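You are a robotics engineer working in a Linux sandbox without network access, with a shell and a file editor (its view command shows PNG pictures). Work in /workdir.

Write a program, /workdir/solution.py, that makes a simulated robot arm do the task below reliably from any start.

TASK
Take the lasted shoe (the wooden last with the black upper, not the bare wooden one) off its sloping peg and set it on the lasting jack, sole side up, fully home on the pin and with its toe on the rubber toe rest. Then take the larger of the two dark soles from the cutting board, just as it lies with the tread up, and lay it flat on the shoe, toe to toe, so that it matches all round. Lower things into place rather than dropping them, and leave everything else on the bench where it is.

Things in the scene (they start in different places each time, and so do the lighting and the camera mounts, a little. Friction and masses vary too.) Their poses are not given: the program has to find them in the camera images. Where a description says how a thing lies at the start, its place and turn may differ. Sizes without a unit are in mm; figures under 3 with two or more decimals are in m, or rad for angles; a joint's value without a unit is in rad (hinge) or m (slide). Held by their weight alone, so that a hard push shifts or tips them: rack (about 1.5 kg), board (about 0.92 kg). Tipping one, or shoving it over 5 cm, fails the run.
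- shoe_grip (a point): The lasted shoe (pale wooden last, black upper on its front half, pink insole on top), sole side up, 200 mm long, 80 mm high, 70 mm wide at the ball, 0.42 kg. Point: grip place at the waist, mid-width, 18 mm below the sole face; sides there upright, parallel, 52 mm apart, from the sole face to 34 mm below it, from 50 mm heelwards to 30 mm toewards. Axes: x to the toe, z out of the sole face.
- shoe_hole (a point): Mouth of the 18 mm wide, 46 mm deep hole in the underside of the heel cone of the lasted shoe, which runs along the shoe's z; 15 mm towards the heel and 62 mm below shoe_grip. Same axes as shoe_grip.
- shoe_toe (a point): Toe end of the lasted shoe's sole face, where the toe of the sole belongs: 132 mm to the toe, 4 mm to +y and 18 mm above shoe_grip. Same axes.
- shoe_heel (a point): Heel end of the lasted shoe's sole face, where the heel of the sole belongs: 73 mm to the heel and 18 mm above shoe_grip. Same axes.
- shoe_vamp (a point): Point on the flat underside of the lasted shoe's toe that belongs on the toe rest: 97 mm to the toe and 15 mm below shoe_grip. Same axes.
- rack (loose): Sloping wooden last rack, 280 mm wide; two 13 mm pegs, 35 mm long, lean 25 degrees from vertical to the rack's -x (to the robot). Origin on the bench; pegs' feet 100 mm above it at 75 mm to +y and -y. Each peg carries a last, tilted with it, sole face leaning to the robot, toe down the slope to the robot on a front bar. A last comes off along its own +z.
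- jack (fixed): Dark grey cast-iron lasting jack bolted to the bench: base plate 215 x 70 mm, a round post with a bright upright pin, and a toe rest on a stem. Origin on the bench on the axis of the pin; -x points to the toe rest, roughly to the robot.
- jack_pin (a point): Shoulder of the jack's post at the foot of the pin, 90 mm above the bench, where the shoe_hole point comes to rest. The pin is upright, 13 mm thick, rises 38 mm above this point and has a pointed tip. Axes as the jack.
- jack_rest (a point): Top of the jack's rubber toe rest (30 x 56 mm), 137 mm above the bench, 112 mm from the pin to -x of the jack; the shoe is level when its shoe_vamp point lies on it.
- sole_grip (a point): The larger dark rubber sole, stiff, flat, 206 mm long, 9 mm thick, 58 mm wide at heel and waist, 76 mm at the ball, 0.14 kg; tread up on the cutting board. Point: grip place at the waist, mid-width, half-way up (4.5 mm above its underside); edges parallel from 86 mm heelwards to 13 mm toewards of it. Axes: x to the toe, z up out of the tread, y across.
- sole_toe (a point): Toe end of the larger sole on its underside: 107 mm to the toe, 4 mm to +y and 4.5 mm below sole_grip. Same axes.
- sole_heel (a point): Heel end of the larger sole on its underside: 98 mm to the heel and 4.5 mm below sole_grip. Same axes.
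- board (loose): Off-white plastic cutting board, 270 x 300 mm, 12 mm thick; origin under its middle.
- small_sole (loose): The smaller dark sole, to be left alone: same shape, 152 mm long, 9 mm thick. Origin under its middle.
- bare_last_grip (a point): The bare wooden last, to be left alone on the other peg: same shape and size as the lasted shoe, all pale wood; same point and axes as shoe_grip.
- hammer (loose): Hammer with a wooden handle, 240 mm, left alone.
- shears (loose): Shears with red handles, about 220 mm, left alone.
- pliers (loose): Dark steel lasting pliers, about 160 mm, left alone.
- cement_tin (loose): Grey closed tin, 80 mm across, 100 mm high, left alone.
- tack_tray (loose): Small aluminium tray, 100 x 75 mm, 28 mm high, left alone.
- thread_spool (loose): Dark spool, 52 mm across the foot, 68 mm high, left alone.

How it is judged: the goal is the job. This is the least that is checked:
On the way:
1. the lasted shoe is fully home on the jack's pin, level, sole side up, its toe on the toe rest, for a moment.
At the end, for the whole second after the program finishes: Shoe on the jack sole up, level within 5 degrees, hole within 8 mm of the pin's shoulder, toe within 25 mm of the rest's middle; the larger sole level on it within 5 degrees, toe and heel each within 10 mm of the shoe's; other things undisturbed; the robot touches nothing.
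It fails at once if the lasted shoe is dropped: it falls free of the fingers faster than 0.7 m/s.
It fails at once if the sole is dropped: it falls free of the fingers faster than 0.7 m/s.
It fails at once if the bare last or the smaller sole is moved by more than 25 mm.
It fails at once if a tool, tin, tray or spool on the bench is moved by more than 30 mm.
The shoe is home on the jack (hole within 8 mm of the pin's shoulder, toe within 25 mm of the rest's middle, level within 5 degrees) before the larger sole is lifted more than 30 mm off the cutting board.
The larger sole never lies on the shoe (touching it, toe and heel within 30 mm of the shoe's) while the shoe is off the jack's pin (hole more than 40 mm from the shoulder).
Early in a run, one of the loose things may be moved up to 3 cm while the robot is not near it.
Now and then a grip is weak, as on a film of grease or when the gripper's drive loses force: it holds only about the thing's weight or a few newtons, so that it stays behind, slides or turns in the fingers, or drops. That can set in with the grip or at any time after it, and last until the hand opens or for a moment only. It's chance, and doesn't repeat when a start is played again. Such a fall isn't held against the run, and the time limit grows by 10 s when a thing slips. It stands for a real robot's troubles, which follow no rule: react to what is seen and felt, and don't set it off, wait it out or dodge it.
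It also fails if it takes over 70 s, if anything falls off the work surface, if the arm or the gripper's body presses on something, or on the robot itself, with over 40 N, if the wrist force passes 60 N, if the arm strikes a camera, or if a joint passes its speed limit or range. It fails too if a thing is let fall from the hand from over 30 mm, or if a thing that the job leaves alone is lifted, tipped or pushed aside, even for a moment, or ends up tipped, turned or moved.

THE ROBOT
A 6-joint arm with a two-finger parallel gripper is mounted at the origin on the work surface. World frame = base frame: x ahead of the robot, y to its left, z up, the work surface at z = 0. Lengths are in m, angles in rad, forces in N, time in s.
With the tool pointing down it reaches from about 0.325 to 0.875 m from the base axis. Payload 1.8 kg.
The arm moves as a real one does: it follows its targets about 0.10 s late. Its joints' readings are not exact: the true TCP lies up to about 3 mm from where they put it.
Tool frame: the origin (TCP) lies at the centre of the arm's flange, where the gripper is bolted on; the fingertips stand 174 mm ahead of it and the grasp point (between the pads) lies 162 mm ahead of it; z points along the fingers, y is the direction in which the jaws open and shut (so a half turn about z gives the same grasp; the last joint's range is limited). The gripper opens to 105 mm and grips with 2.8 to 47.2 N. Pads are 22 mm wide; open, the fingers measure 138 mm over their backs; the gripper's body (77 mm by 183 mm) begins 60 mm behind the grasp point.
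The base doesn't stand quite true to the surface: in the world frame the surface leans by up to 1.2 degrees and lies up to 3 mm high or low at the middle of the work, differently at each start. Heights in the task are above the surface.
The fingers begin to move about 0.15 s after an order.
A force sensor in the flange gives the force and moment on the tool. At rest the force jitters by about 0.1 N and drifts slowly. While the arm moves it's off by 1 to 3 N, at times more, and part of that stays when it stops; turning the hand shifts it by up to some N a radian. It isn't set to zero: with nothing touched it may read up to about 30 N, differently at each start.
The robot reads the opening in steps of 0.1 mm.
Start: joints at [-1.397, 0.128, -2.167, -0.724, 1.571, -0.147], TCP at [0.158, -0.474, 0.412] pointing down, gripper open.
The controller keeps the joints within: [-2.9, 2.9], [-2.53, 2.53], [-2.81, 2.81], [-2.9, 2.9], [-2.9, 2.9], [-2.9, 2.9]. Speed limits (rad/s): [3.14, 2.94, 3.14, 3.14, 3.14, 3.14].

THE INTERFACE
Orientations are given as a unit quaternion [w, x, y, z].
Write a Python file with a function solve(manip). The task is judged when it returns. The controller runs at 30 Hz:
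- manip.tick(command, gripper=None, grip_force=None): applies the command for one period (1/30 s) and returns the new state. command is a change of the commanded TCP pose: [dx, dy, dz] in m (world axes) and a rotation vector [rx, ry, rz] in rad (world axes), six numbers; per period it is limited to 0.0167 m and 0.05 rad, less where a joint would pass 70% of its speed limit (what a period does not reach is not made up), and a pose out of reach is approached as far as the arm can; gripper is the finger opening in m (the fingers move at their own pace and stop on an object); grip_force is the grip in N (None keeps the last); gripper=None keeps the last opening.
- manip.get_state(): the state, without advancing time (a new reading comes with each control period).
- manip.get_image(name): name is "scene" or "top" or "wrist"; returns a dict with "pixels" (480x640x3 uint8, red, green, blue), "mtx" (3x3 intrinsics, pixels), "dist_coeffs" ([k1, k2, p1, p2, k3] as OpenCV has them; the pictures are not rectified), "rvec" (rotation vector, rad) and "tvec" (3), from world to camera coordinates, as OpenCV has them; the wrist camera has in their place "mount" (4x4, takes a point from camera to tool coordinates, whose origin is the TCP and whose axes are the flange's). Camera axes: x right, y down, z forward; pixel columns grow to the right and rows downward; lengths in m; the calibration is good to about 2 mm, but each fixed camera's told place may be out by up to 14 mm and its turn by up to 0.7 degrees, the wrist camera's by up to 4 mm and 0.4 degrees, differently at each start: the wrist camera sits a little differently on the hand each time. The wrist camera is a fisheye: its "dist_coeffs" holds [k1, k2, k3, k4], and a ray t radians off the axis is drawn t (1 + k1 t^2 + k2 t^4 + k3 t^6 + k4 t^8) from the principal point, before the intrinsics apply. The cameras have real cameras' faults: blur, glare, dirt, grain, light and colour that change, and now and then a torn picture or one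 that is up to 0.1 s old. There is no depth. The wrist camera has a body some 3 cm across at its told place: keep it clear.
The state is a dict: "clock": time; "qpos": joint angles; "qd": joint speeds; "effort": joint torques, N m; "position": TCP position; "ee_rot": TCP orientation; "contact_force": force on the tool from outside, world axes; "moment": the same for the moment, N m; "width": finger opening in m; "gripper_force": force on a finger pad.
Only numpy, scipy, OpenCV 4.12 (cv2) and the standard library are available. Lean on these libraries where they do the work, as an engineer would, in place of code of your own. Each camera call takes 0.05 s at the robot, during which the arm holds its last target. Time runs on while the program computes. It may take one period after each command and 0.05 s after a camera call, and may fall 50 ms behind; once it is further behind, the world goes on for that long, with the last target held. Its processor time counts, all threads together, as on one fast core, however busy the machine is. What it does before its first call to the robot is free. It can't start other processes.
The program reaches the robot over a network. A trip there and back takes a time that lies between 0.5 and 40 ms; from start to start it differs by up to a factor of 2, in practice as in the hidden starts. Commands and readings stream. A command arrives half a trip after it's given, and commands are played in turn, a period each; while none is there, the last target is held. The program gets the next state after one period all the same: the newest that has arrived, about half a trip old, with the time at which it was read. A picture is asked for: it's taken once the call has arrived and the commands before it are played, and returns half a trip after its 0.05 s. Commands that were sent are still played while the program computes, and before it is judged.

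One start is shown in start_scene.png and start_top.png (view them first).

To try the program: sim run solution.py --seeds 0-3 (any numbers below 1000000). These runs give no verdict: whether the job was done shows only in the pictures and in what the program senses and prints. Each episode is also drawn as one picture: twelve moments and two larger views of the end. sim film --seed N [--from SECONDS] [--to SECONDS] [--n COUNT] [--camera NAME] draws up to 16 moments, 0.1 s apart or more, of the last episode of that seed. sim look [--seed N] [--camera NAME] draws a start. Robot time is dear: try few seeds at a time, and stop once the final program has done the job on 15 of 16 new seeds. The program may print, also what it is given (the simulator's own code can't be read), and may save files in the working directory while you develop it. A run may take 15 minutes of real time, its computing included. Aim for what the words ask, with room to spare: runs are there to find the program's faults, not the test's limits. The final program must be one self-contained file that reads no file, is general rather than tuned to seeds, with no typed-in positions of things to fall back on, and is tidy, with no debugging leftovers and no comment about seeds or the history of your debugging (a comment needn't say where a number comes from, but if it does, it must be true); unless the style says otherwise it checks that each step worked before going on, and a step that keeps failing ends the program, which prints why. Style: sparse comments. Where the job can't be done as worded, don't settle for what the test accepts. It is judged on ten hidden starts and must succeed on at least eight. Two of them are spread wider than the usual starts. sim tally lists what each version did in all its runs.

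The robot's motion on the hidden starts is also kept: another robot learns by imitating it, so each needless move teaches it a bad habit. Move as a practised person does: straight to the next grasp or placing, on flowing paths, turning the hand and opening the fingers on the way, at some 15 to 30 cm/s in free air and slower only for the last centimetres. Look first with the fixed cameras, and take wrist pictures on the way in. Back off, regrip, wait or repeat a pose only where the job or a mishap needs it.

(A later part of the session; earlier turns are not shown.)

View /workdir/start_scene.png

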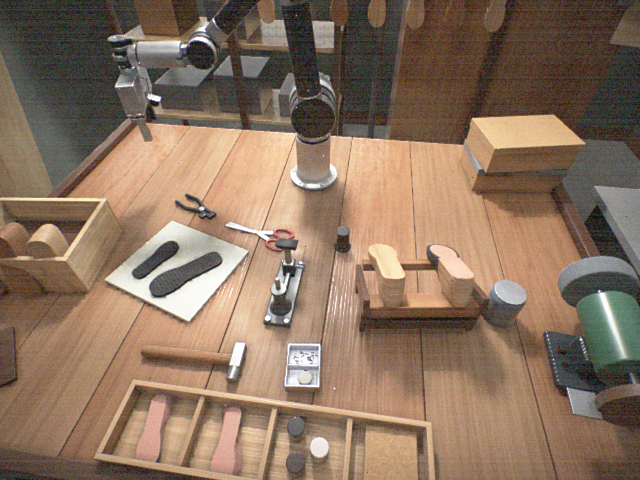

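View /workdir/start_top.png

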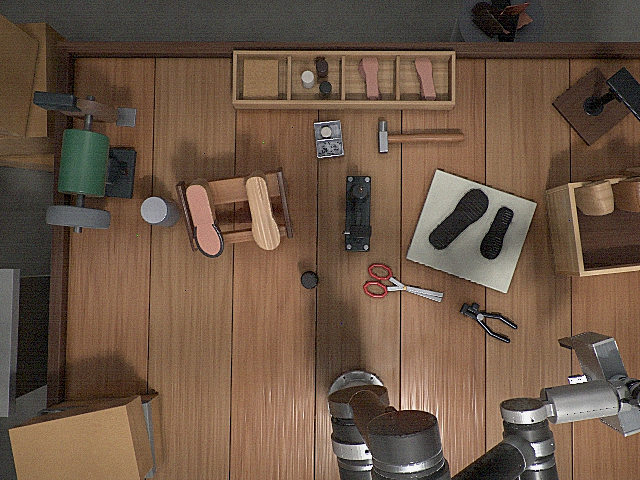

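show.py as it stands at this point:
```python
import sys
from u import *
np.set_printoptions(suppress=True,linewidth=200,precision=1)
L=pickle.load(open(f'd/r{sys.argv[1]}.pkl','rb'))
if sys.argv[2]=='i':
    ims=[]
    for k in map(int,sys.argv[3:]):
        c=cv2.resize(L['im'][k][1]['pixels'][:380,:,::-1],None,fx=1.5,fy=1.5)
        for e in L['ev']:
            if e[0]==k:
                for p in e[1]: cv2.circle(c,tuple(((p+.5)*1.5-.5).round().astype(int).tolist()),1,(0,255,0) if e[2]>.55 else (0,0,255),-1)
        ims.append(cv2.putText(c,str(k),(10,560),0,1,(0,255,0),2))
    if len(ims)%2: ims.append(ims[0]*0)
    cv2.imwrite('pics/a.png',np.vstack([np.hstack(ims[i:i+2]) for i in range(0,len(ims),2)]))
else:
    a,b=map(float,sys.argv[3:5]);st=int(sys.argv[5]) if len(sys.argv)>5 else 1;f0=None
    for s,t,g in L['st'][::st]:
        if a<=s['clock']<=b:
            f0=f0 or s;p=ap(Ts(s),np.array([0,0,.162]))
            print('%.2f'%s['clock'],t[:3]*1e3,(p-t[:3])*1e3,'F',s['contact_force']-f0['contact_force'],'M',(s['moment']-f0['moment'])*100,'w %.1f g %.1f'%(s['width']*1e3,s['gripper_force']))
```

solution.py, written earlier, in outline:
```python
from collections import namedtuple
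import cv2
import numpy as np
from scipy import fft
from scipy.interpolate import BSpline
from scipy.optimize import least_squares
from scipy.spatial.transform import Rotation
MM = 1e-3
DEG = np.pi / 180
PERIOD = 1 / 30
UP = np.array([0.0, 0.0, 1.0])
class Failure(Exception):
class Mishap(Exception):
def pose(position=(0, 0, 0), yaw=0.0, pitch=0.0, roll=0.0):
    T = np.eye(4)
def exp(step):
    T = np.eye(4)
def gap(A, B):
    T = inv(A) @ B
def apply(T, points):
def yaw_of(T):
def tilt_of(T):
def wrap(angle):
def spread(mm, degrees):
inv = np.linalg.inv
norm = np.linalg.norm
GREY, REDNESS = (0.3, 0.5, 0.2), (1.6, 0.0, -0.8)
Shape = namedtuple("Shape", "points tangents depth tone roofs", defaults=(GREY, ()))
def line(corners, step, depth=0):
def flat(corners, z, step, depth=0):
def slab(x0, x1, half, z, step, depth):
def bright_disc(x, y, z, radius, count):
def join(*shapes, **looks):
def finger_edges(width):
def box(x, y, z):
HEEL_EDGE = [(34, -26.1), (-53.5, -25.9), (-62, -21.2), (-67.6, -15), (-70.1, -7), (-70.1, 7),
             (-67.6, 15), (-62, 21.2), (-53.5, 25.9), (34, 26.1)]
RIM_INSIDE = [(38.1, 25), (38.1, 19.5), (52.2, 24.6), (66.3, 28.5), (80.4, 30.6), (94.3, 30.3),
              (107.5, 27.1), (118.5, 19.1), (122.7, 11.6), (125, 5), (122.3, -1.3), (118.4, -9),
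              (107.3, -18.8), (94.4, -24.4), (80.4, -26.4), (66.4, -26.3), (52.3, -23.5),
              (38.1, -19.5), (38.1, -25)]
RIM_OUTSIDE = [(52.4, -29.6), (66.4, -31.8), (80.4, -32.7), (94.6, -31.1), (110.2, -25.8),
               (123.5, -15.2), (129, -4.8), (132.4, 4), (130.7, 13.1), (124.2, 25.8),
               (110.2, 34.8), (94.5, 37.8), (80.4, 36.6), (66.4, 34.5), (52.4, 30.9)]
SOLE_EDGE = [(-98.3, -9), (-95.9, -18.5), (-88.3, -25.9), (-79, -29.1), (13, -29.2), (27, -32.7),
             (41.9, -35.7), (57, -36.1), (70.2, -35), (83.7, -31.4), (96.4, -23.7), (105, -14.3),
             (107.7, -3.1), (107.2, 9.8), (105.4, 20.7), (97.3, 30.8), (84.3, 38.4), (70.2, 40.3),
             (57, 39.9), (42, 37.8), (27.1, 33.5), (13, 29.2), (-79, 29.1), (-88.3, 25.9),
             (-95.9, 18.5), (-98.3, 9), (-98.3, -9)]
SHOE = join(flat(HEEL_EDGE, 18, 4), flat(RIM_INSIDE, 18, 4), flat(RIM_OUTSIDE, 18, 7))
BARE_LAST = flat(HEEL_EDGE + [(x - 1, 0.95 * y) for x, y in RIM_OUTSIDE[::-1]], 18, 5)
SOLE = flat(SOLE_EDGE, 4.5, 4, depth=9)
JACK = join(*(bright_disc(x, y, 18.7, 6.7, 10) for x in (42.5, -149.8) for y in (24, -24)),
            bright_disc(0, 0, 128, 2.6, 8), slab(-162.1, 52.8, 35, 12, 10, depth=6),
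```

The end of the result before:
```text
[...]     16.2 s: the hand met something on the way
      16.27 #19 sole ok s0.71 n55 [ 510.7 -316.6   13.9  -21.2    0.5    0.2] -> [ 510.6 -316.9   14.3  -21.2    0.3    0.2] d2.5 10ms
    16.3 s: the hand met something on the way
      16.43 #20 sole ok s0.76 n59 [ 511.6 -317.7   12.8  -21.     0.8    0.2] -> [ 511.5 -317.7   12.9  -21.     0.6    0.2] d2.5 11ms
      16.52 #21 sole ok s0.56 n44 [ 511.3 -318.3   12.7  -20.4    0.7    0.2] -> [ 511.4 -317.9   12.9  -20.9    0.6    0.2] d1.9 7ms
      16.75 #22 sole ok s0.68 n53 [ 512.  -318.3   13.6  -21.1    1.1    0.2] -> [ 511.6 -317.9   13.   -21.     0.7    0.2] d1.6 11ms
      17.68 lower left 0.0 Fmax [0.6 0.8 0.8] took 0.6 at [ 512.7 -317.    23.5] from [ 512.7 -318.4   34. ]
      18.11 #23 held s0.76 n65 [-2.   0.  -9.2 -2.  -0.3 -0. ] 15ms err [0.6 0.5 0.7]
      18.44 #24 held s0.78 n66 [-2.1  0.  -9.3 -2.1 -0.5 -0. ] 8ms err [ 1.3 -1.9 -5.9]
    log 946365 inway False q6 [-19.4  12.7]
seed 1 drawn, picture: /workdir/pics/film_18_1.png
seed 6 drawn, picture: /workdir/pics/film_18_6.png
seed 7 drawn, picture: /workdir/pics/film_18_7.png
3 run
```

```bash
cd /workdir; python3 show.py 946365 f 13.9 16.6 1;python3 show.py 946365 i 15 16 18 19; cp pics/a.png pics/b.png;  python3 show.py 227862 i 6 8 15 19 25 28
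```

View /workdir/pics/a.png

View /workdir/pics/b.png

```text
13.93 [ 496.8 -346.5   26.2] [-0.1 -1.7  2.7] F [0. 0. 0.] M [0. 0. 0.] w 80.1 g 0.0
13.96 [ 496.6 -346.3   25.6] [ 0.1 -1.9  2.7] F [-0.   0.4  0.3] M [1.  0.9 0.1] w 80.1 g 0.0
13.99 [ 496.4 -346.1   25.1] [ 0.4 -2.1  2.8] F [0.3 0.6 0.1] M [ 2.  -0.3  0.3] w 80.1 g 0.0
14.03 [ 496.3 -346.    24.6] [ 0.6 -2.4  2.9] F [0.2 1.1 0.3] M [ 0.9 -0.3  0.8] w 80.1 g 0.0
14.06 [ 496.2 -345.8   24.2] [ 0.8 -2.6  3.1] F [0.3 0.5 0.1] M [ 1.4  0.4 -0.2] w 80.1 g 0.0
14.09 [ 496.1 -345.7   23.7] [ 1.  -2.7  3.2] F [0.2 0.3 0.4] M [ 1.3  0.3 -0.1] w 80.1 g 0.0
14.12 [ 496.  -345.6   23.3] [ 1.1 -2.9  3.4] F [0.1 0.7 0.5] M [0.6 0.5 0.3] w 80.1 g 0.0
14.16 [ 495.9 -345.5   22.8] [ 1.3 -3.   3.5] F [-0.4  0.2  0.5] M [0.3 0.3 0.1] w 80.1 g 0.0
14.19 [ 495.8 -345.5   22.4] [ 1.4 -3.1  3.6] F [-0.1 -0.   0.9] M [-0.1  0.7  0.1] w 80.1 g 0.0
14.22 [ 495.7 -345.4   22. ] [ 1.4 -3.2  3.7] F [-0.6  0.3  0.5] M [ 0.8  0.7 -0.5] w 80.1 g 0.0
14.26 [ 495.7 -345.3   21.9] [ 1.5 -3.2  3.4] F [-0.5  0.1  0.8] M [ 0.6  0.6 -0.7] w 80.1 g 0.0
14.29 [ 495.7 -345.3   21.9] [ 1.5 -3.2  3. ] F [-0.1  0.1  0.8] M [ 0.9  0.7 -0.4] w 80.1 g 0.0
14.32 [ 495.7 -345.3   21.9] [ 1.4 -3.2  2.7] F [-0.3  0.1  0.7] M [0.3 0.3 0.1] w 80.1 g 0.0
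14.36 [ 495.7 -345.3   21.9] [ 1.4 -3.1  2.4] F [-0.1 -0.3  0.4] M [ 1.1  1.2 -0.2] w 80.1 g 0.0
14.39 [ 495.7 -345.3   21.9] [ 1.3 -3.1  2.2] F [-0.3  0.1  0.6] M [ 0.8  1.1 -0.5] w 80.1 g 0.0
14.43 [ 495.7 -345.3   21.9] [ 1.3 -3.1  2.2] F [0.1 0.2 0.6] M [ 1.1  0.9 -1.1] w 79.8 g 0.0
14.46 [ 495.7 -345.3   21.9] [ 1.4 -3.1  2.2] F [ 0.1 -0.   0.4] M [ 0.1 -0.5 -0.3] w 77.0 g 0.0
14.49 [ 495.7 -345.3   21.9] [ 1.2 -3.   2.1] F [-0.5  0.   0.5] M [ 0.2  0.6 -1. ] w 72.2 g 0.0
14.53 [ 495.7 -345.3   21.9] [ 0.8 -2.7  1.8] F [-0.3  0.5 -0. ] M [ 0.9  0.8 -1.4] w 66.7 g 0.0
14.56 [ 495.7 -345.3   21.9] [ 0.5 -2.4  1.6] F [0.2 0.2 0.1] M [ 0.7  1.1 -1.1] w 60.8 g 0.0
14.59 [ 495.7 -345.3   21.9] [ 0.4 -2.2  1.5] F [1.3 0.2 1. ] M [  0.7 -18.9  -0.3] w 57.1 g 22.1
14.62 [ 495.7 -345.3   21.9] [ 0.4 -2.2  1.5] F [ 1.2 -0.6  2.4] M [-10.9 -21.1   2.8] w 57.0 g 22.0
14.72 [ 495.7 -345.3   22.7] [ 0.3 -2.1  0.7] F [ 1.1 -0.9  1.9] M [-13.  -22.3   0.7] w 57.0 g 22.0
14.76 [ 495.7 -345.3   24.2] [ 0.3 -2.1 -0.9] F [ 1.5 -0.9  2. ] M [-18.4 -19.   -2. ] w 57.0 g 22.0
14.79 [ 495.7 -345.3   26.5] [-0.  -1.9 -3.4] F [-0.1 -1.1  0.7] M [-20.2  -1.1  -1.6] w 57.3 g 9.5
14.82 [ 495.7 -345.3   29.1] [-0.3 -1.7 -6.1] F [ 0.2 -1.8  1.3] M [-25.4   1.1  -1.8] w 57.6 g 7.7
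14.86 [ 495.7 -345.3   29.1] [-0.5 -1.2 -6.1] F [ 0.6 -0.6 -0.2] M [-8.2 -0.1 -1.9] w 57.7 g 7.3
14.89 [ 495.7 -345.3   29.1] [-0.7 -0.6 -5.6] F [ 0.3 -0.4 -0.3] M [-7.7  1.1 -1.6] w 57.6 g 7.2
14.93 [ 495.7 -345.3   29.1] [-0.8 -0.1 -4.7] F [-0.1  0.2 -0.5] M [-5.3  4.4 -1.3] w 57.6 g 7.1
14.96 [ 495.7 -345.3   29.1] [-0.5  0.1 -3.4] F [ 1.3  0.5 -1. ] M [11.3 -6.2 -0.9] w 56.5 g 7.4
14.99 [ 495.8 -345.3   27.7] [-0.2 -0.1 -0.6] F [-0.7 -1.2  0.2] M [-49.1  20.   -1. ] w 44.4 g 2.1
15.03 [ 495.8 -345.3   26.5] [ 0.2 -0.1  1.6] F [-0.6  0.2  0.1] M [-4.   7.4  0.3] w 31.7 g 0.0
15.06 [ 495.7 -345.3   25.5] [ 0.6 -0.2  3. ] F [0.3 0.5 0.6] M [ 1.3 -1.   0.4] w 18.9 g 0.0
15.09 [ 495.6 -345.2   24.6] [ 0.6 -0.1  3.8] F [-0.3  0.5 -0.2] M [ 3.5  3.5 -0.1] w 9.5 g 0.0
15.12 [ 495.5 -345.2   23.8] [ 0.8 -0.2  4.7] F [0.5 0.2 0.2] M [-1.7 -0.3 -0.2] w 4.7 g 0.0
15.16 [ 495.4 -345.2   23.1] [ 0.8 -0.1  5.3] F [0.2 0.4 0.1] M [1.9 2.  0.3] w 2.4 g 0.0
15.19 [ 495.3 -345.2   22.4] [ 0.8 -0.1  5.7] F [0.3 0.6 0.7] M [ 0.1 -0.  -0.2] w 1.2 g 0.0
15.22 [ 495.3 -345.3   21.9] [0.8 0.1 5.7] F [-2.2  4.5 10.5] M [102.6  42.8   4.5] w 0.6 g 5.5
15.26 [ 495.3 -345.3   21.9] [ 1.1 -0.2  5.6] F [-3.1  5.1 17.4] M [115.9  54.8   7.7] w 0.4 g 8.6
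15.29 [ 495.3 -345.3   21.9] [ 1.4 -0.5  5.5] F [-4.4  4.9 21.4] M [120.1  80.7   8.8] w 0.4 g 10.6
15.32 [ 495.3 -345.3   21.9] [ 1.6 -0.7  5.5] F [-4.3  5.1 24.4] M [127.2  83.8   9.8] w 0.4 g 12.0
15.36 [ 495.3 -345.3   21.9] [ 1.7 -0.8  5.5] F [-4.8  5.4 24.3] M [127.8  84.5   8.9] w 0.4 g 12.1
15.39 [ 495.3 -345.3   21.9] [ 1.7 -0.9  5.5] F [-5.2  2.5 23.2] M [72.2 95.4  7.9] w 0.7 g 11.2
15.43 [ 495.3 -345.3   21.9] [ 1.5 -1.5  5.6] F [-4.1 -8.9 15.3] M [-148.    64.4    1. ] w 3.6 g 7.5
15.46 [ 495.3 -345.3   21.9] [ 1.6 -1.4  5.7] F [-2.  -3.5 16.5] M [-61.3  33.2   3.4] w 8.1 g 8.0
15.49 [ 495.3 -345.3   21.9] [ 1.6 -1.5  5.7] F [-3.3 -6.  16.9] M [-91.6  49.8   4.1] w 13.6 g 8.1
15.53 [ 495.3 -345.3   21.9] [ 1.6 -1.5  5.8] F [-3.  -4.7 17. ] M [-67.9  36.4   5.5] w 19.5 g 8.4
15.56 [ 495.3 -345.3   21.9] [ 1.7 -1.5  5.8] F [-3.1 -5.5 17.9] M [-71.9  38.8   7.8] w 25.8 g 8.6
15.59 [ 495.3 -345.3   21.9] [ 1.7 -1.5  5.9] F [-3.5 -5.4 18.4] M [-65.8  36.4   9.1] w 32.0 g 8.9
15.62 [ 495.3 -345.3   21.9] [ 1.7 -1.6  5.9] F [-2.7 -5.7 19. ] M [-58.   32.5  10.4] w 38.3 g 9.2
15.66 [ 495.3 -345.3   21.9] [ 1.8 -1.6  6. ] F [-3.4 -6.  19.6] M [-58.8  33.   11.1] w 44.7 g 9.4
15.69 [ 495.3 -345.3   21.9] [ 1.8 -1.6  6. ] F [-3.4 -5.5 19.9] M [-40.5  28.2  10.9] w 50.9 g 9.6
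15.72 [ 495.3 -345.3   21.9] [ 1.9 -1.7  6.1] F [-3.3 -6.4 20.5] M [-50.2  27.1  10.6] w 57.3 g 10.0
15.76 [ 495.3 -345.3   21.9] [ 1.9 -1.7  6.2] F [-3.4 -5.8 21.2] M [-31.9  20.1  13. ] w 63.6 g 10.3
15.79 [ 495.3 -345.3   21.9] [ 1.9 -1.7  6.2] F [-2.9 -6.  21.7] M [-32.   15.9  10.8] w 70.0 g 10.6
15.82 [ 495.3 -345.3   21.9] [ 2.  -1.7  6.2] F [-2.7 -4.4 22.4] M [ 4.6  2.2 11.6] w 75.0 g 11.2
15.97 [ 495.3 -345.3   22.7] [ 2.  -1.8  5.5] F [-3.4 -6.4 22.4] M [-30.4  13.7  10.7] w 79.8 g 11.1
16.01 [ 495.3 -345.3   24.3] [ 2.  -1.8  4. ] F [-3.  -5.7 22.3] M [-22.9   9.7  10.8] w 79.8 g 11.2
16.04 [ 495.3 -345.3   26.6] [ 2.  -1.8  1.6] F [-3.1 -6.  22.5] M [-27.3  11.8  10.6] w 79.9 g 11.2
16.07 [ 495.3 -345.3   29.7] [ 2.  -1.8 -1.5] F [-3.1 -6.4 22.1] M [-36.    9.8   9.9] w 79.9 g 10.9
16.11 [ 495.3 -345.3   33.3] [ 1.9 -1.6 -4.9] F [ 0.5 -3.9 11. ] M [-49.2 -39.7 -16.1] w 79.9 g 5.3
16.14 [ 495.3 -345.2   37.3] [ 1.4 -1.  -8.9] F [ 1.7 -1.2  3.1] M [-18.8 -38.5 -10.5] w 79.9 g 1.5
16.18 [ 497.3 -346.9   28.3] [-1.5  1.4  0.4] F [-0.1  0.8 -0.9] M [2.7 3.  0. ] w 79.9 g 0.0
16.21 [ 497.3 -346.9   28.3] [-1.6  1.5  1.9] F [0.6 0.1 0.1] M [ 1.3  0.  -0.8] w 79.9 g 0.0
16.30 [ 497.6 -346.2   28.5] [-1.7  0.7  2.4] F [ 0.4 -0.   0.9] M [-3.6 -3.9 -0.2] w 80.1 g 0.0
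16.33 [ 495.7 -345.4   30.8] [-0.1  0.1 -0.3] F [-0.2  0.7 -1.1] M [ 3.5  1.9 -0.2] w 80.1 g 0.0
16.37 [ 495.7 -345.4   30.8] [-0.   0.  -0.3] F [0.3 0.3 0. ] M [0.  0.7 0.5] w 80.1 g 0.0
16.47 [ 496.1 -344.8   30.9] [-0.3 -0.4 -0.4] F [ 0.3  0.4 -0. ] M [ 1.5 -0.  -0.4] w 80.1 g 0.0
16.56 [ 496.8 -343.7   31. ] [-1.  -1.6 -0.5] F [0.2 0.2 0.3] M [ 1.1 -0.6 -0.4] w 80.1 g 0.0
16.59 [ 497.9 -342.    31.2] [-2.1 -3.3 -0.7] F [0.  0.  0.3] M [-2.5  2.9 -0.5] w 80.1 g 0.0
```

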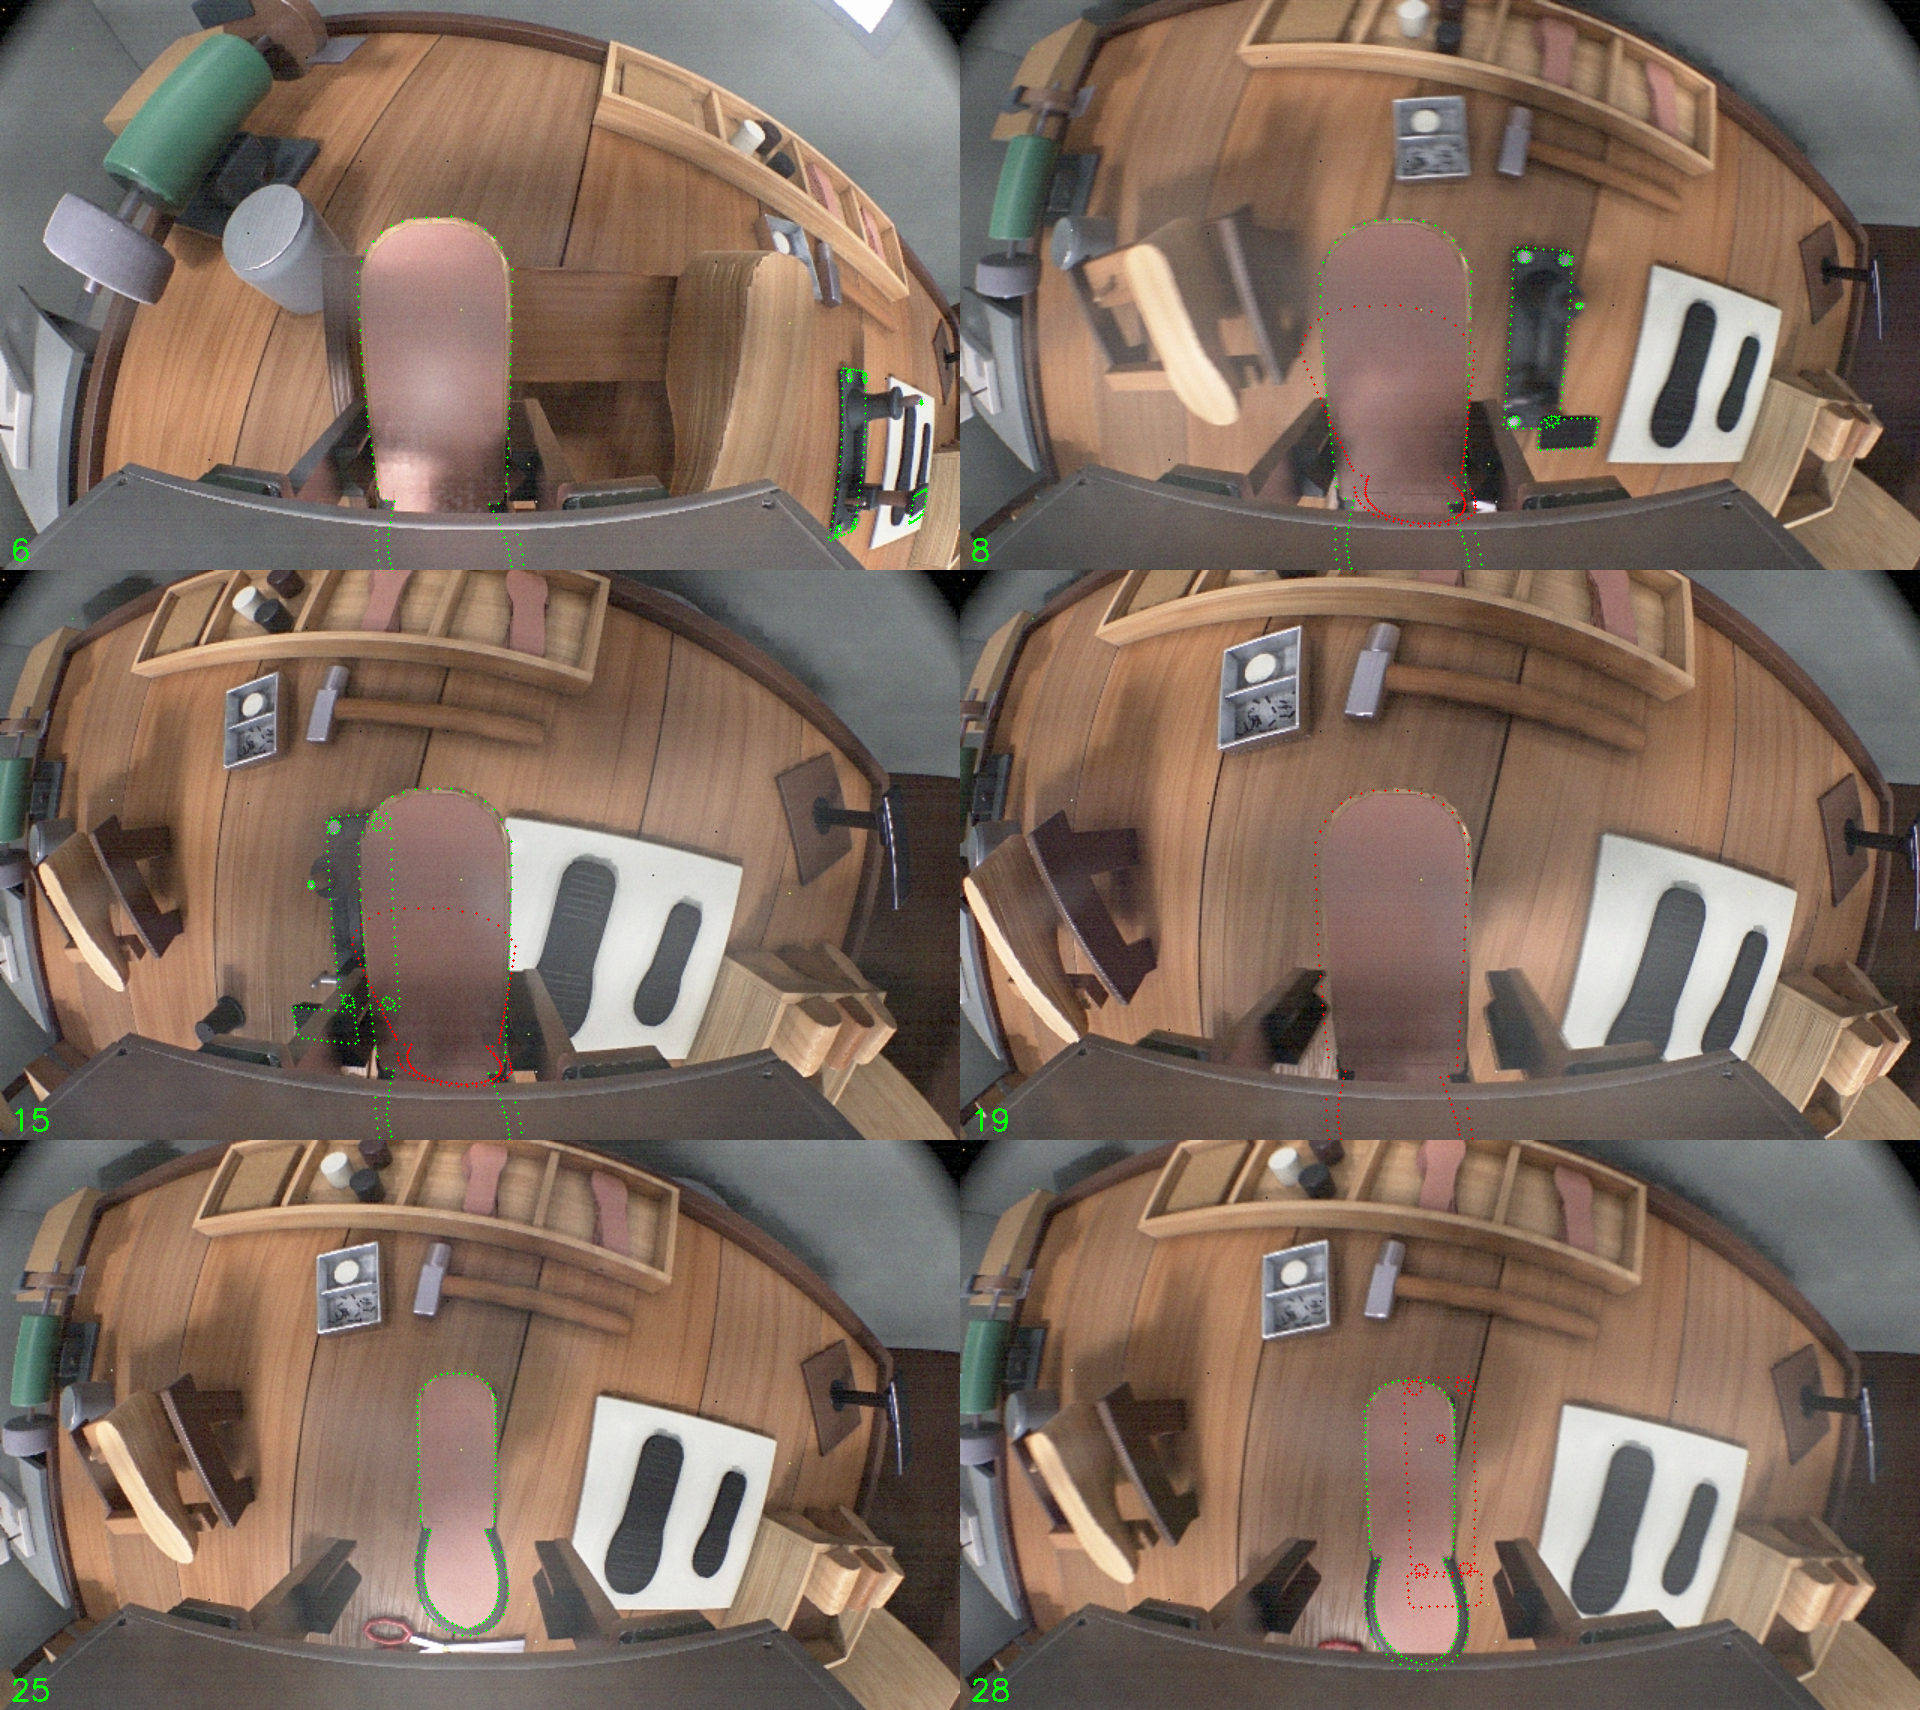

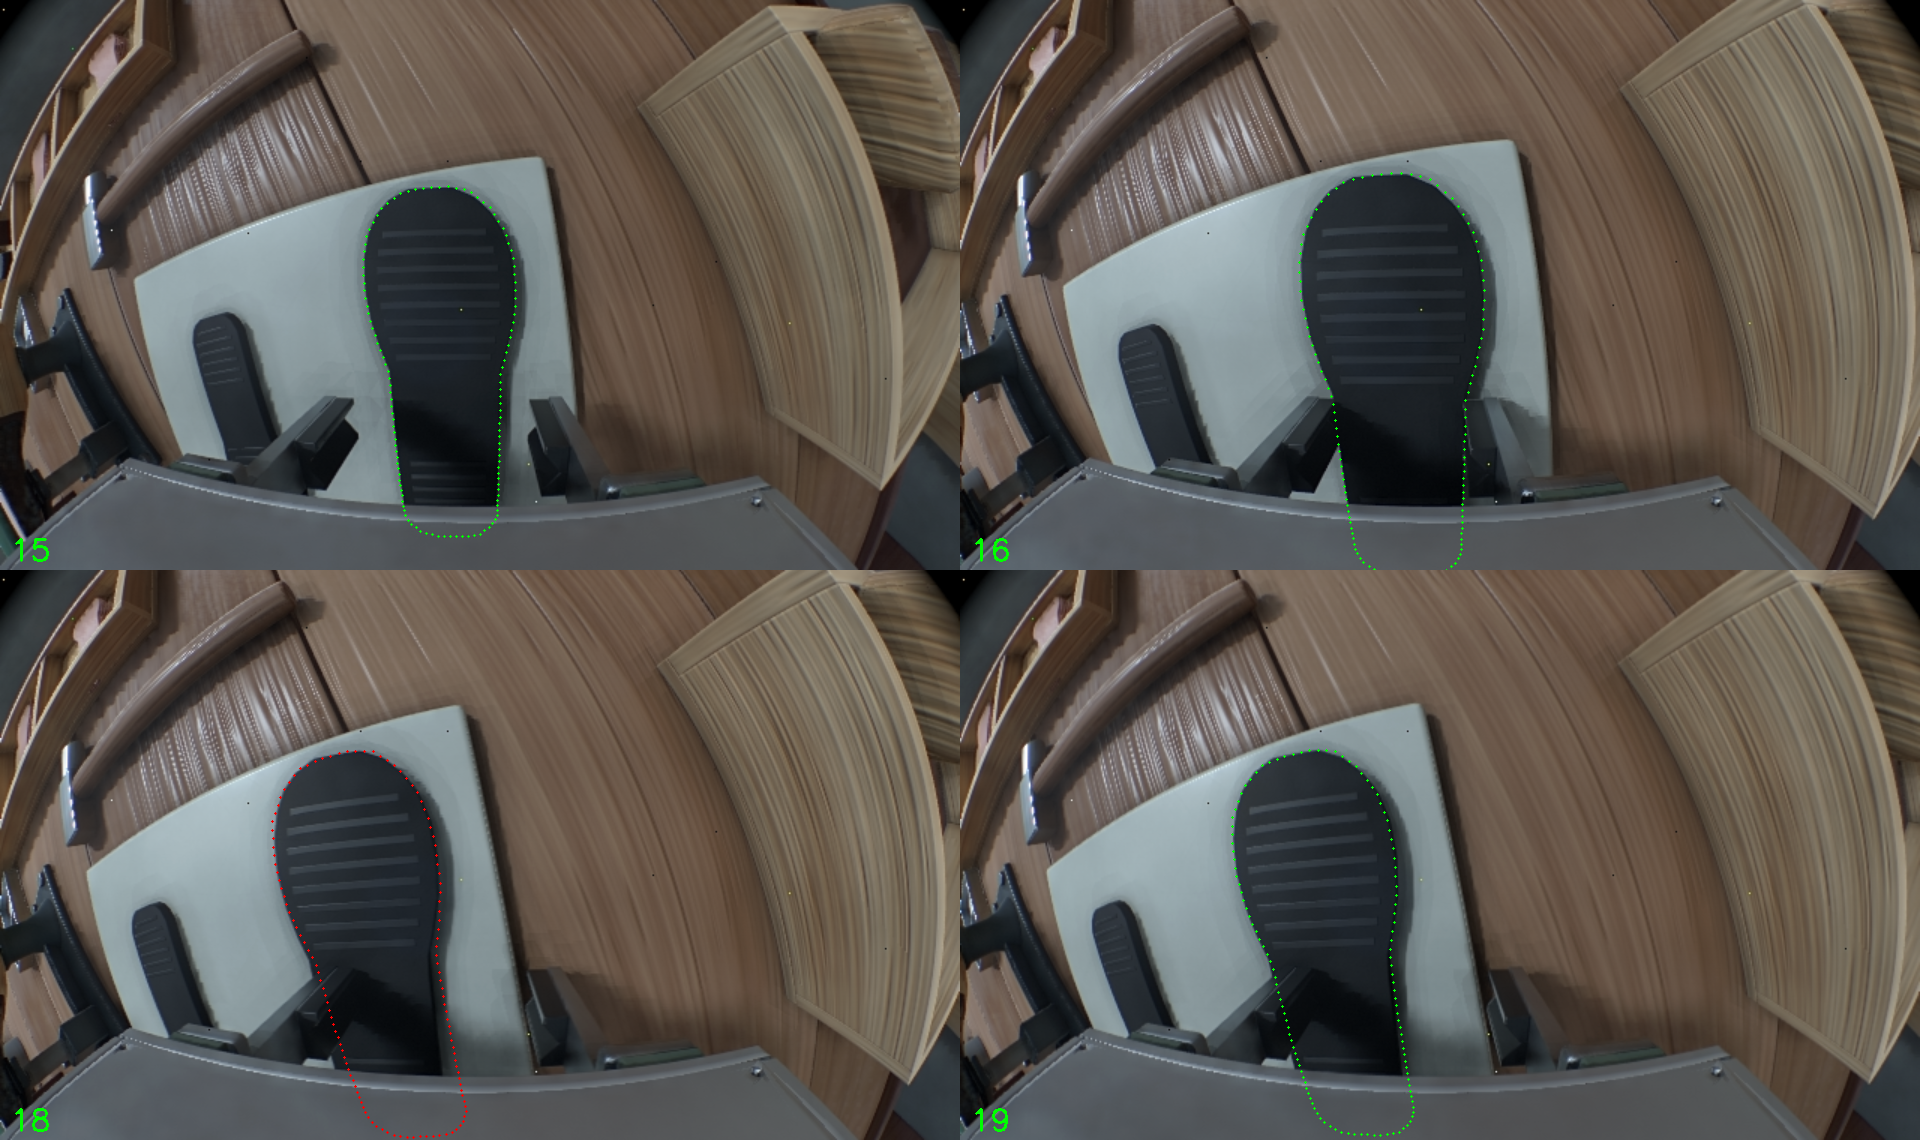

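```bash
cd /workdir; cat > off2.py <<'E'
import solution as S,pickle,u
from solution import *
np.set_printoptions(suppress=True,linewidth=220,precision=1)
class M:
    def get_state(s): return s.s
    def get_image(s,n): return s.i
for log,ks,ih in[('227862',[6,8,9,13,15,18,19,33],(.015,0,0)),('685382',[6,8,12,28,29],(.015,0,0)),('946365',[6,8,9,10],(.015,0,.001)),('713337',[6,8,10,11],(.0105,0,.001))]:
  L=pickle.load(open(f'd/r{log}.pkl','rb'));m=M();m.s=L['im'][0][2];m.i=L['im'][0][1];arm=Arm(m);arm.calibrate()
  for k in ks:
    m.i,m.s=L['im'][k][1:];arm.note([s for s,_,_ in L['st'] if s['clock']<m.s['clock']][-1]);v,h,d=arm.picture();T=h@pose(ih,np.pi);print(log,k,end=' ')
    for tone in[GREY,(.1,.2,.7),(0,0,1),(.2,-.5,1.3)]:
        f=v.refine(SHOE._replace(tone=tone),T,T,spread([3,1,3],[.3,2,1]),(4,2,1.5));g=gap(T,f.pose);print(np.r_[g[:3]*1e3,g[4:]*57],'%.2f'%f.support,end=' | ')
    print()
C=[pickle.load(open(f'd/cap{k}.pkl','rb')) for k in range(12)]
for c in C:
    v=View(c['top'][0])
    for tone in[GREY,(.1,.2,.7),(0,0,1)]:
        S.SHOE=SHOE._replace(tone=tone);f=survey(v,S.SHOE,pose((.55,0,.15),0,PEG_LEAN),WORK_HALF,np.arange(108,253,4),.003);print(f.pose[:2,3]*1e3,'%.2f %.2f'%(f.support,pinkness(v,f.pose)),end=' | ')
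    b=[v.match(BARE_LAST,f.pose@pose((0,sd*.15,0)),.02,[-8,-4,0,4,8],spread([10,10,4],[1,1,5])) for sd in(1,-1)];print(['%.2f %.2f'%(x.support,pinkness(v,x.pose)) for x in b])
E
python3 off2.py
```

```text
227862 6 [-0.2 -0.1 -1.   0.3 -0.3] 0.88 | [-0.1 -0.1 -1.1  0.3 -0.3] 0.87 | [-0.1 -0.1 -1.1  0.1 -0.2] 0.87 | [-0.1 -0.1 -1.   0.  -0.2] 0.87 | 
227862 8 [ 0.6 -0.3 -1.7 -1.  -0.4] 0.63 | [ 0.6 -0.3 -1.6 -0.8 -0.5] 0.63 | [ 0.7 -0.3 -1.5 -0.5 -0.5] 0.63 | [ 0.8 -0.4 -1.7 -1.4 -0.3] 0.57 | 
227862 9 [ 0.5 -0.1 -0.4  0.2 -0.4] 0.73 | [ 0.6 -0.1 -0.4 -0.  -0.4] 0.73 | [ 0.7 -0.1 -0.3 -0.1 -0.4] 0.68 | [ 0.7 -0.1 -0.3 -0.1 -0.4] 0.68 | 
227862 13 [ 0.3 -0.3 -0.5  0.4 -0.4] 0.63 | [ 0.4 -0.3 -0.5  0.3 -0.4] 0.62 | [ 0.5 -0.3 -0.6  0.3 -0.4] 0.62 | [ 0.7 -0.4 -0.5  0.2 -0.5] 0.57 | 
227862 15 [ 0.2 -0.4 -1.1 -1.1  0.2] 0.52 | [ 0.1 -0.4 -1.1 -1.1  0.2] 0.54 | [ 0.1 -0.4 -1.2 -1.3  0.2] 0.56 | [ 0.1 -0.4 -1.3 -1.2  0.3] 0.56 | 
227862 18 [ 0.3 -0.3 -0.7 -0.  -0.3] 0.60 | [ 0.3 -0.3 -0.6  0.2 -0.2] 0.58 | [ 0.3 -0.4 -0.6  0.1 -0.2] 0.60 | [ 0.2 -0.4 -0.5  0.6 -0. ] 0.52 | 
227862 19 [ 0.3 -0.2 -0.8 -0.3 -0.5] 0.48 | [ 0.3 -0.1 -0.8 -0.4 -0.5] 0.48 | [ 0.2 -0.2 -0.8 -0.3 -0.6] 0.52 | [ 0.4 -0.4 -0.6 -0.6 -0.7] 0.48 | 
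227862 33 [-0.4 -0.5  1.  -0.5 -0.5] 0.53 | [-0.4 -0.5  1.  -0.5 -0.5] 0.52 | [-0.5 -0.7  0.8 -0.3 -0.7] 0.63 | [-0.5 -0.8  0.8 -0.1 -0.8] 0.62 | 
685382 6 [-0.2 -0.2  0.1 -0.7  0. ] 0.78 | [-0.1 -0.2  0.1 -0.8  0. ] 0.80 | [-0.1 -0.2  0.1 -0.8  0. ] 0.78 | [-0.1 -0.2  0.  -0.7 -0.1] 0.80 | 
685382 8 [ 0.3 -0.4 -0.2 -0.1 -0.4] 0.68 | [ 0.4 -0.4 -0.2 -0.1 -0.4] 0.65 | [ 0.3 -0.4 -0.3 -0.1 -0.4] 0.67 | [ 0.4 -0.4 -0.4 -0.1 -0.4] 0.63 | 
685382 12 [ 0.4 -0.5 -0.1 -0.4 -0.4] 0.85 | [ 0.4 -0.5 -0.1 -0.4 -0.5] 0.83 | [ 0.4 -0.5 -0.2 -0.4 -0.5] 0.83 | [ 0.5 -0.6 -0.3 -0.5 -0.5] 0.83 | 
685382 28 [ 0.4 -0.3 -1.1  1.  -0.4] 0.87 | [ 0.5 -0.3 -1.2  1.1 -0.4] 0.87 | [ 0.5 -0.3 -1.2  1.1 -0.5] 0.82 | [ 0.6 -0.3 -1.5  0.9 -0.5] 0.80 | 
685382 29 [ 0.5 -0.3 -1.2  1.1 -0.4] 0.84 | [ 0.6 -0.3 -1.3  0.9 -0.4] 0.86 | [-0.7 -0.3 -1.4  1.1 -0.5] 0.77 | [-0.7 -0.3 -1.5  1.1 -0.5] 0.77 | 
946365 6 [-0.4 -0.3  0.3  0.4 -0.2] 0.89 | [-0.4 -0.3  0.2  0.6 -0.2] 0.89 | [-0.4 -0.3  0.1  0.5 -0.2] 0.89 | [-0.3 -0.3  0.   0.4 -0.2] 0.88 | 
946365 8 [-0.1 -0.4  0.3 -0.   0.2] 0.95 | [-0.1 -0.4  0.2 -0.1  0.3] 0.95 | [-0.1 -0.4  0.2 -0.2  0.3] 0.94 | [-0.2 -0.4  0.1 -0.1  0.3] 0.94 | 
946365 9 [-0.  -0.4  0.5  0.3  0.1] 0.89 | [-0.  -0.4  0.4  0.3  0.1] 0.87 | [ 0.  -0.4  0.4  0.3  0.2] 0.85 | [ 0.  -0.4  0.3  0.   0.1] 0.82 | 
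946365 10 [-1.6 -0.2 -0.2 -0.4  0.1] 0.97 | [-1.6 -0.2 -0.2 -0.4  0.1] 0.97 | [-1.6 -0.2 -0.2 -0.3  0.1] 0.97 | [-1.6 -0.3 -0.3 -0.3  0.1] 0.97 | 
713337 6 [-0.5 -1.3  0.1 -0.5  0.3] 0.90 | [-0.5 -1.3  0.  -0.6  0.2] 0.88 | [-0.5 -1.3 -0.  -0.6  0.2] 0.88 | [-0.4 -1.3 -0.  -0.6  0.3] 0.88 | 
713337 8 [-0.4 -1.1 -0.1 -0.1  0.5] 0.81 | [-0.5 -1.2 -0.2 -0.   0.3] 0.86 | [-0.4 -1.2 -0.2 -0.   0.3] 0.86 | [-0.5 -1.2 -0.3  0.   0.3] 0.83 | 
713337 10 [-0.3 -1.3  0.  -0.1  0.2] 0.80 | [-0.3 -1.3  0.  -0.2  0.2] 0.80 | [-0.3 -1.3 -0.  -0.2  0.2] 0.80 | [-0.3 -1.3 -0.  -0.1  0.2] 0.81 | 
713337 11 [-0.3  1.2 -2.  -1.1 -0.3] 0.93 | [-0.2  1.2 -2.  -1.1 -0.3] 0.92 | [-0.2  1.2 -2.  -1.1 -0.3] 0.90 | [-0.3  1.2 -2.1 -1.  -0.3] 0.92 | 
[556.  287.9] 0.94 0.05 | [555.9 288. ] 0.94 0.05 | [555.9 288. ] 0.93 0.05 | ['0.41 0.03', '1.00 -0.04']
[490.8 288. ] 0.95 0.04 | [490.6 288. ] 0.92 0.04 | [490.4 288. ] 0.84 0.04 | ['0.97 -0.04', '0.46 0.00']
[592.8 258.6] 0.79 0.05 | [592.  258.3] 0.77 0.05 | [591.4 258.1] 0.77 0.05 | ['0.33 0.02', '1.00 -0.01']
[570.6 314.1] 0.97 0.10 | [570.6 314.2] 0.96 0.09 | [570.5 314.2] 0.94 0.09 | ['0.91 -0.03', '0.31 0.01']
[601.9 307.5] 0.94 0.11 | [601.9 307.5] 0.92 0.11 | [601.9 307.6] 0.91 0.11 | ['0.96 -0.02', '0.52 0.01']
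[485.9 421.7] 0.94 0.08 | [485.8 421.7] 0.94 0.08 | [485.8 421.7] 0.94 0.08 | ['0.99 -0.04', '0.27 0.03']
[474.5 404.3] 0.84 0.03 | [474.  403.7] 0.73 0.03 | [473.8 403.8] 0.71 0.03 | ['1.00 -0.01', '0.43 0.03']
[499.3 298.1] 0.87 0.11 | [499.3 298.1] 0.87 0.11 | [499.3 298.1] 0.89 0.11 | ['0.34 0.05', '0.92 -0.01']
[561.2 228.2] 0.87 0.09 | [561.3 228.2] 0.82 0.09 | [561. 228.] 0.77 0.09 | ['0.23 0.01', '1.00 -0.00']
[558.4 227.7] 0.94 0.01 | [558.4 227.7] 0.92 0.01 | [558.4 227.8] 0.92 0.01 | ['0.47 -0.02', '0.84 -0.05']
[440.2 320. ] 0.94 0.02 | [440.2 320. ] 0.95 0.02 | [440.1 320. ] 0.95 0.02 | ['0.46 0.02', '1.00 -0.05']
[596.6 324.8] 0.76 0.02 | [596.  325.2] 0.72 0.02 | [595.5 325.1] 0.77 0.02 | ['1.00 -0.04', '0.73 0.03']
```

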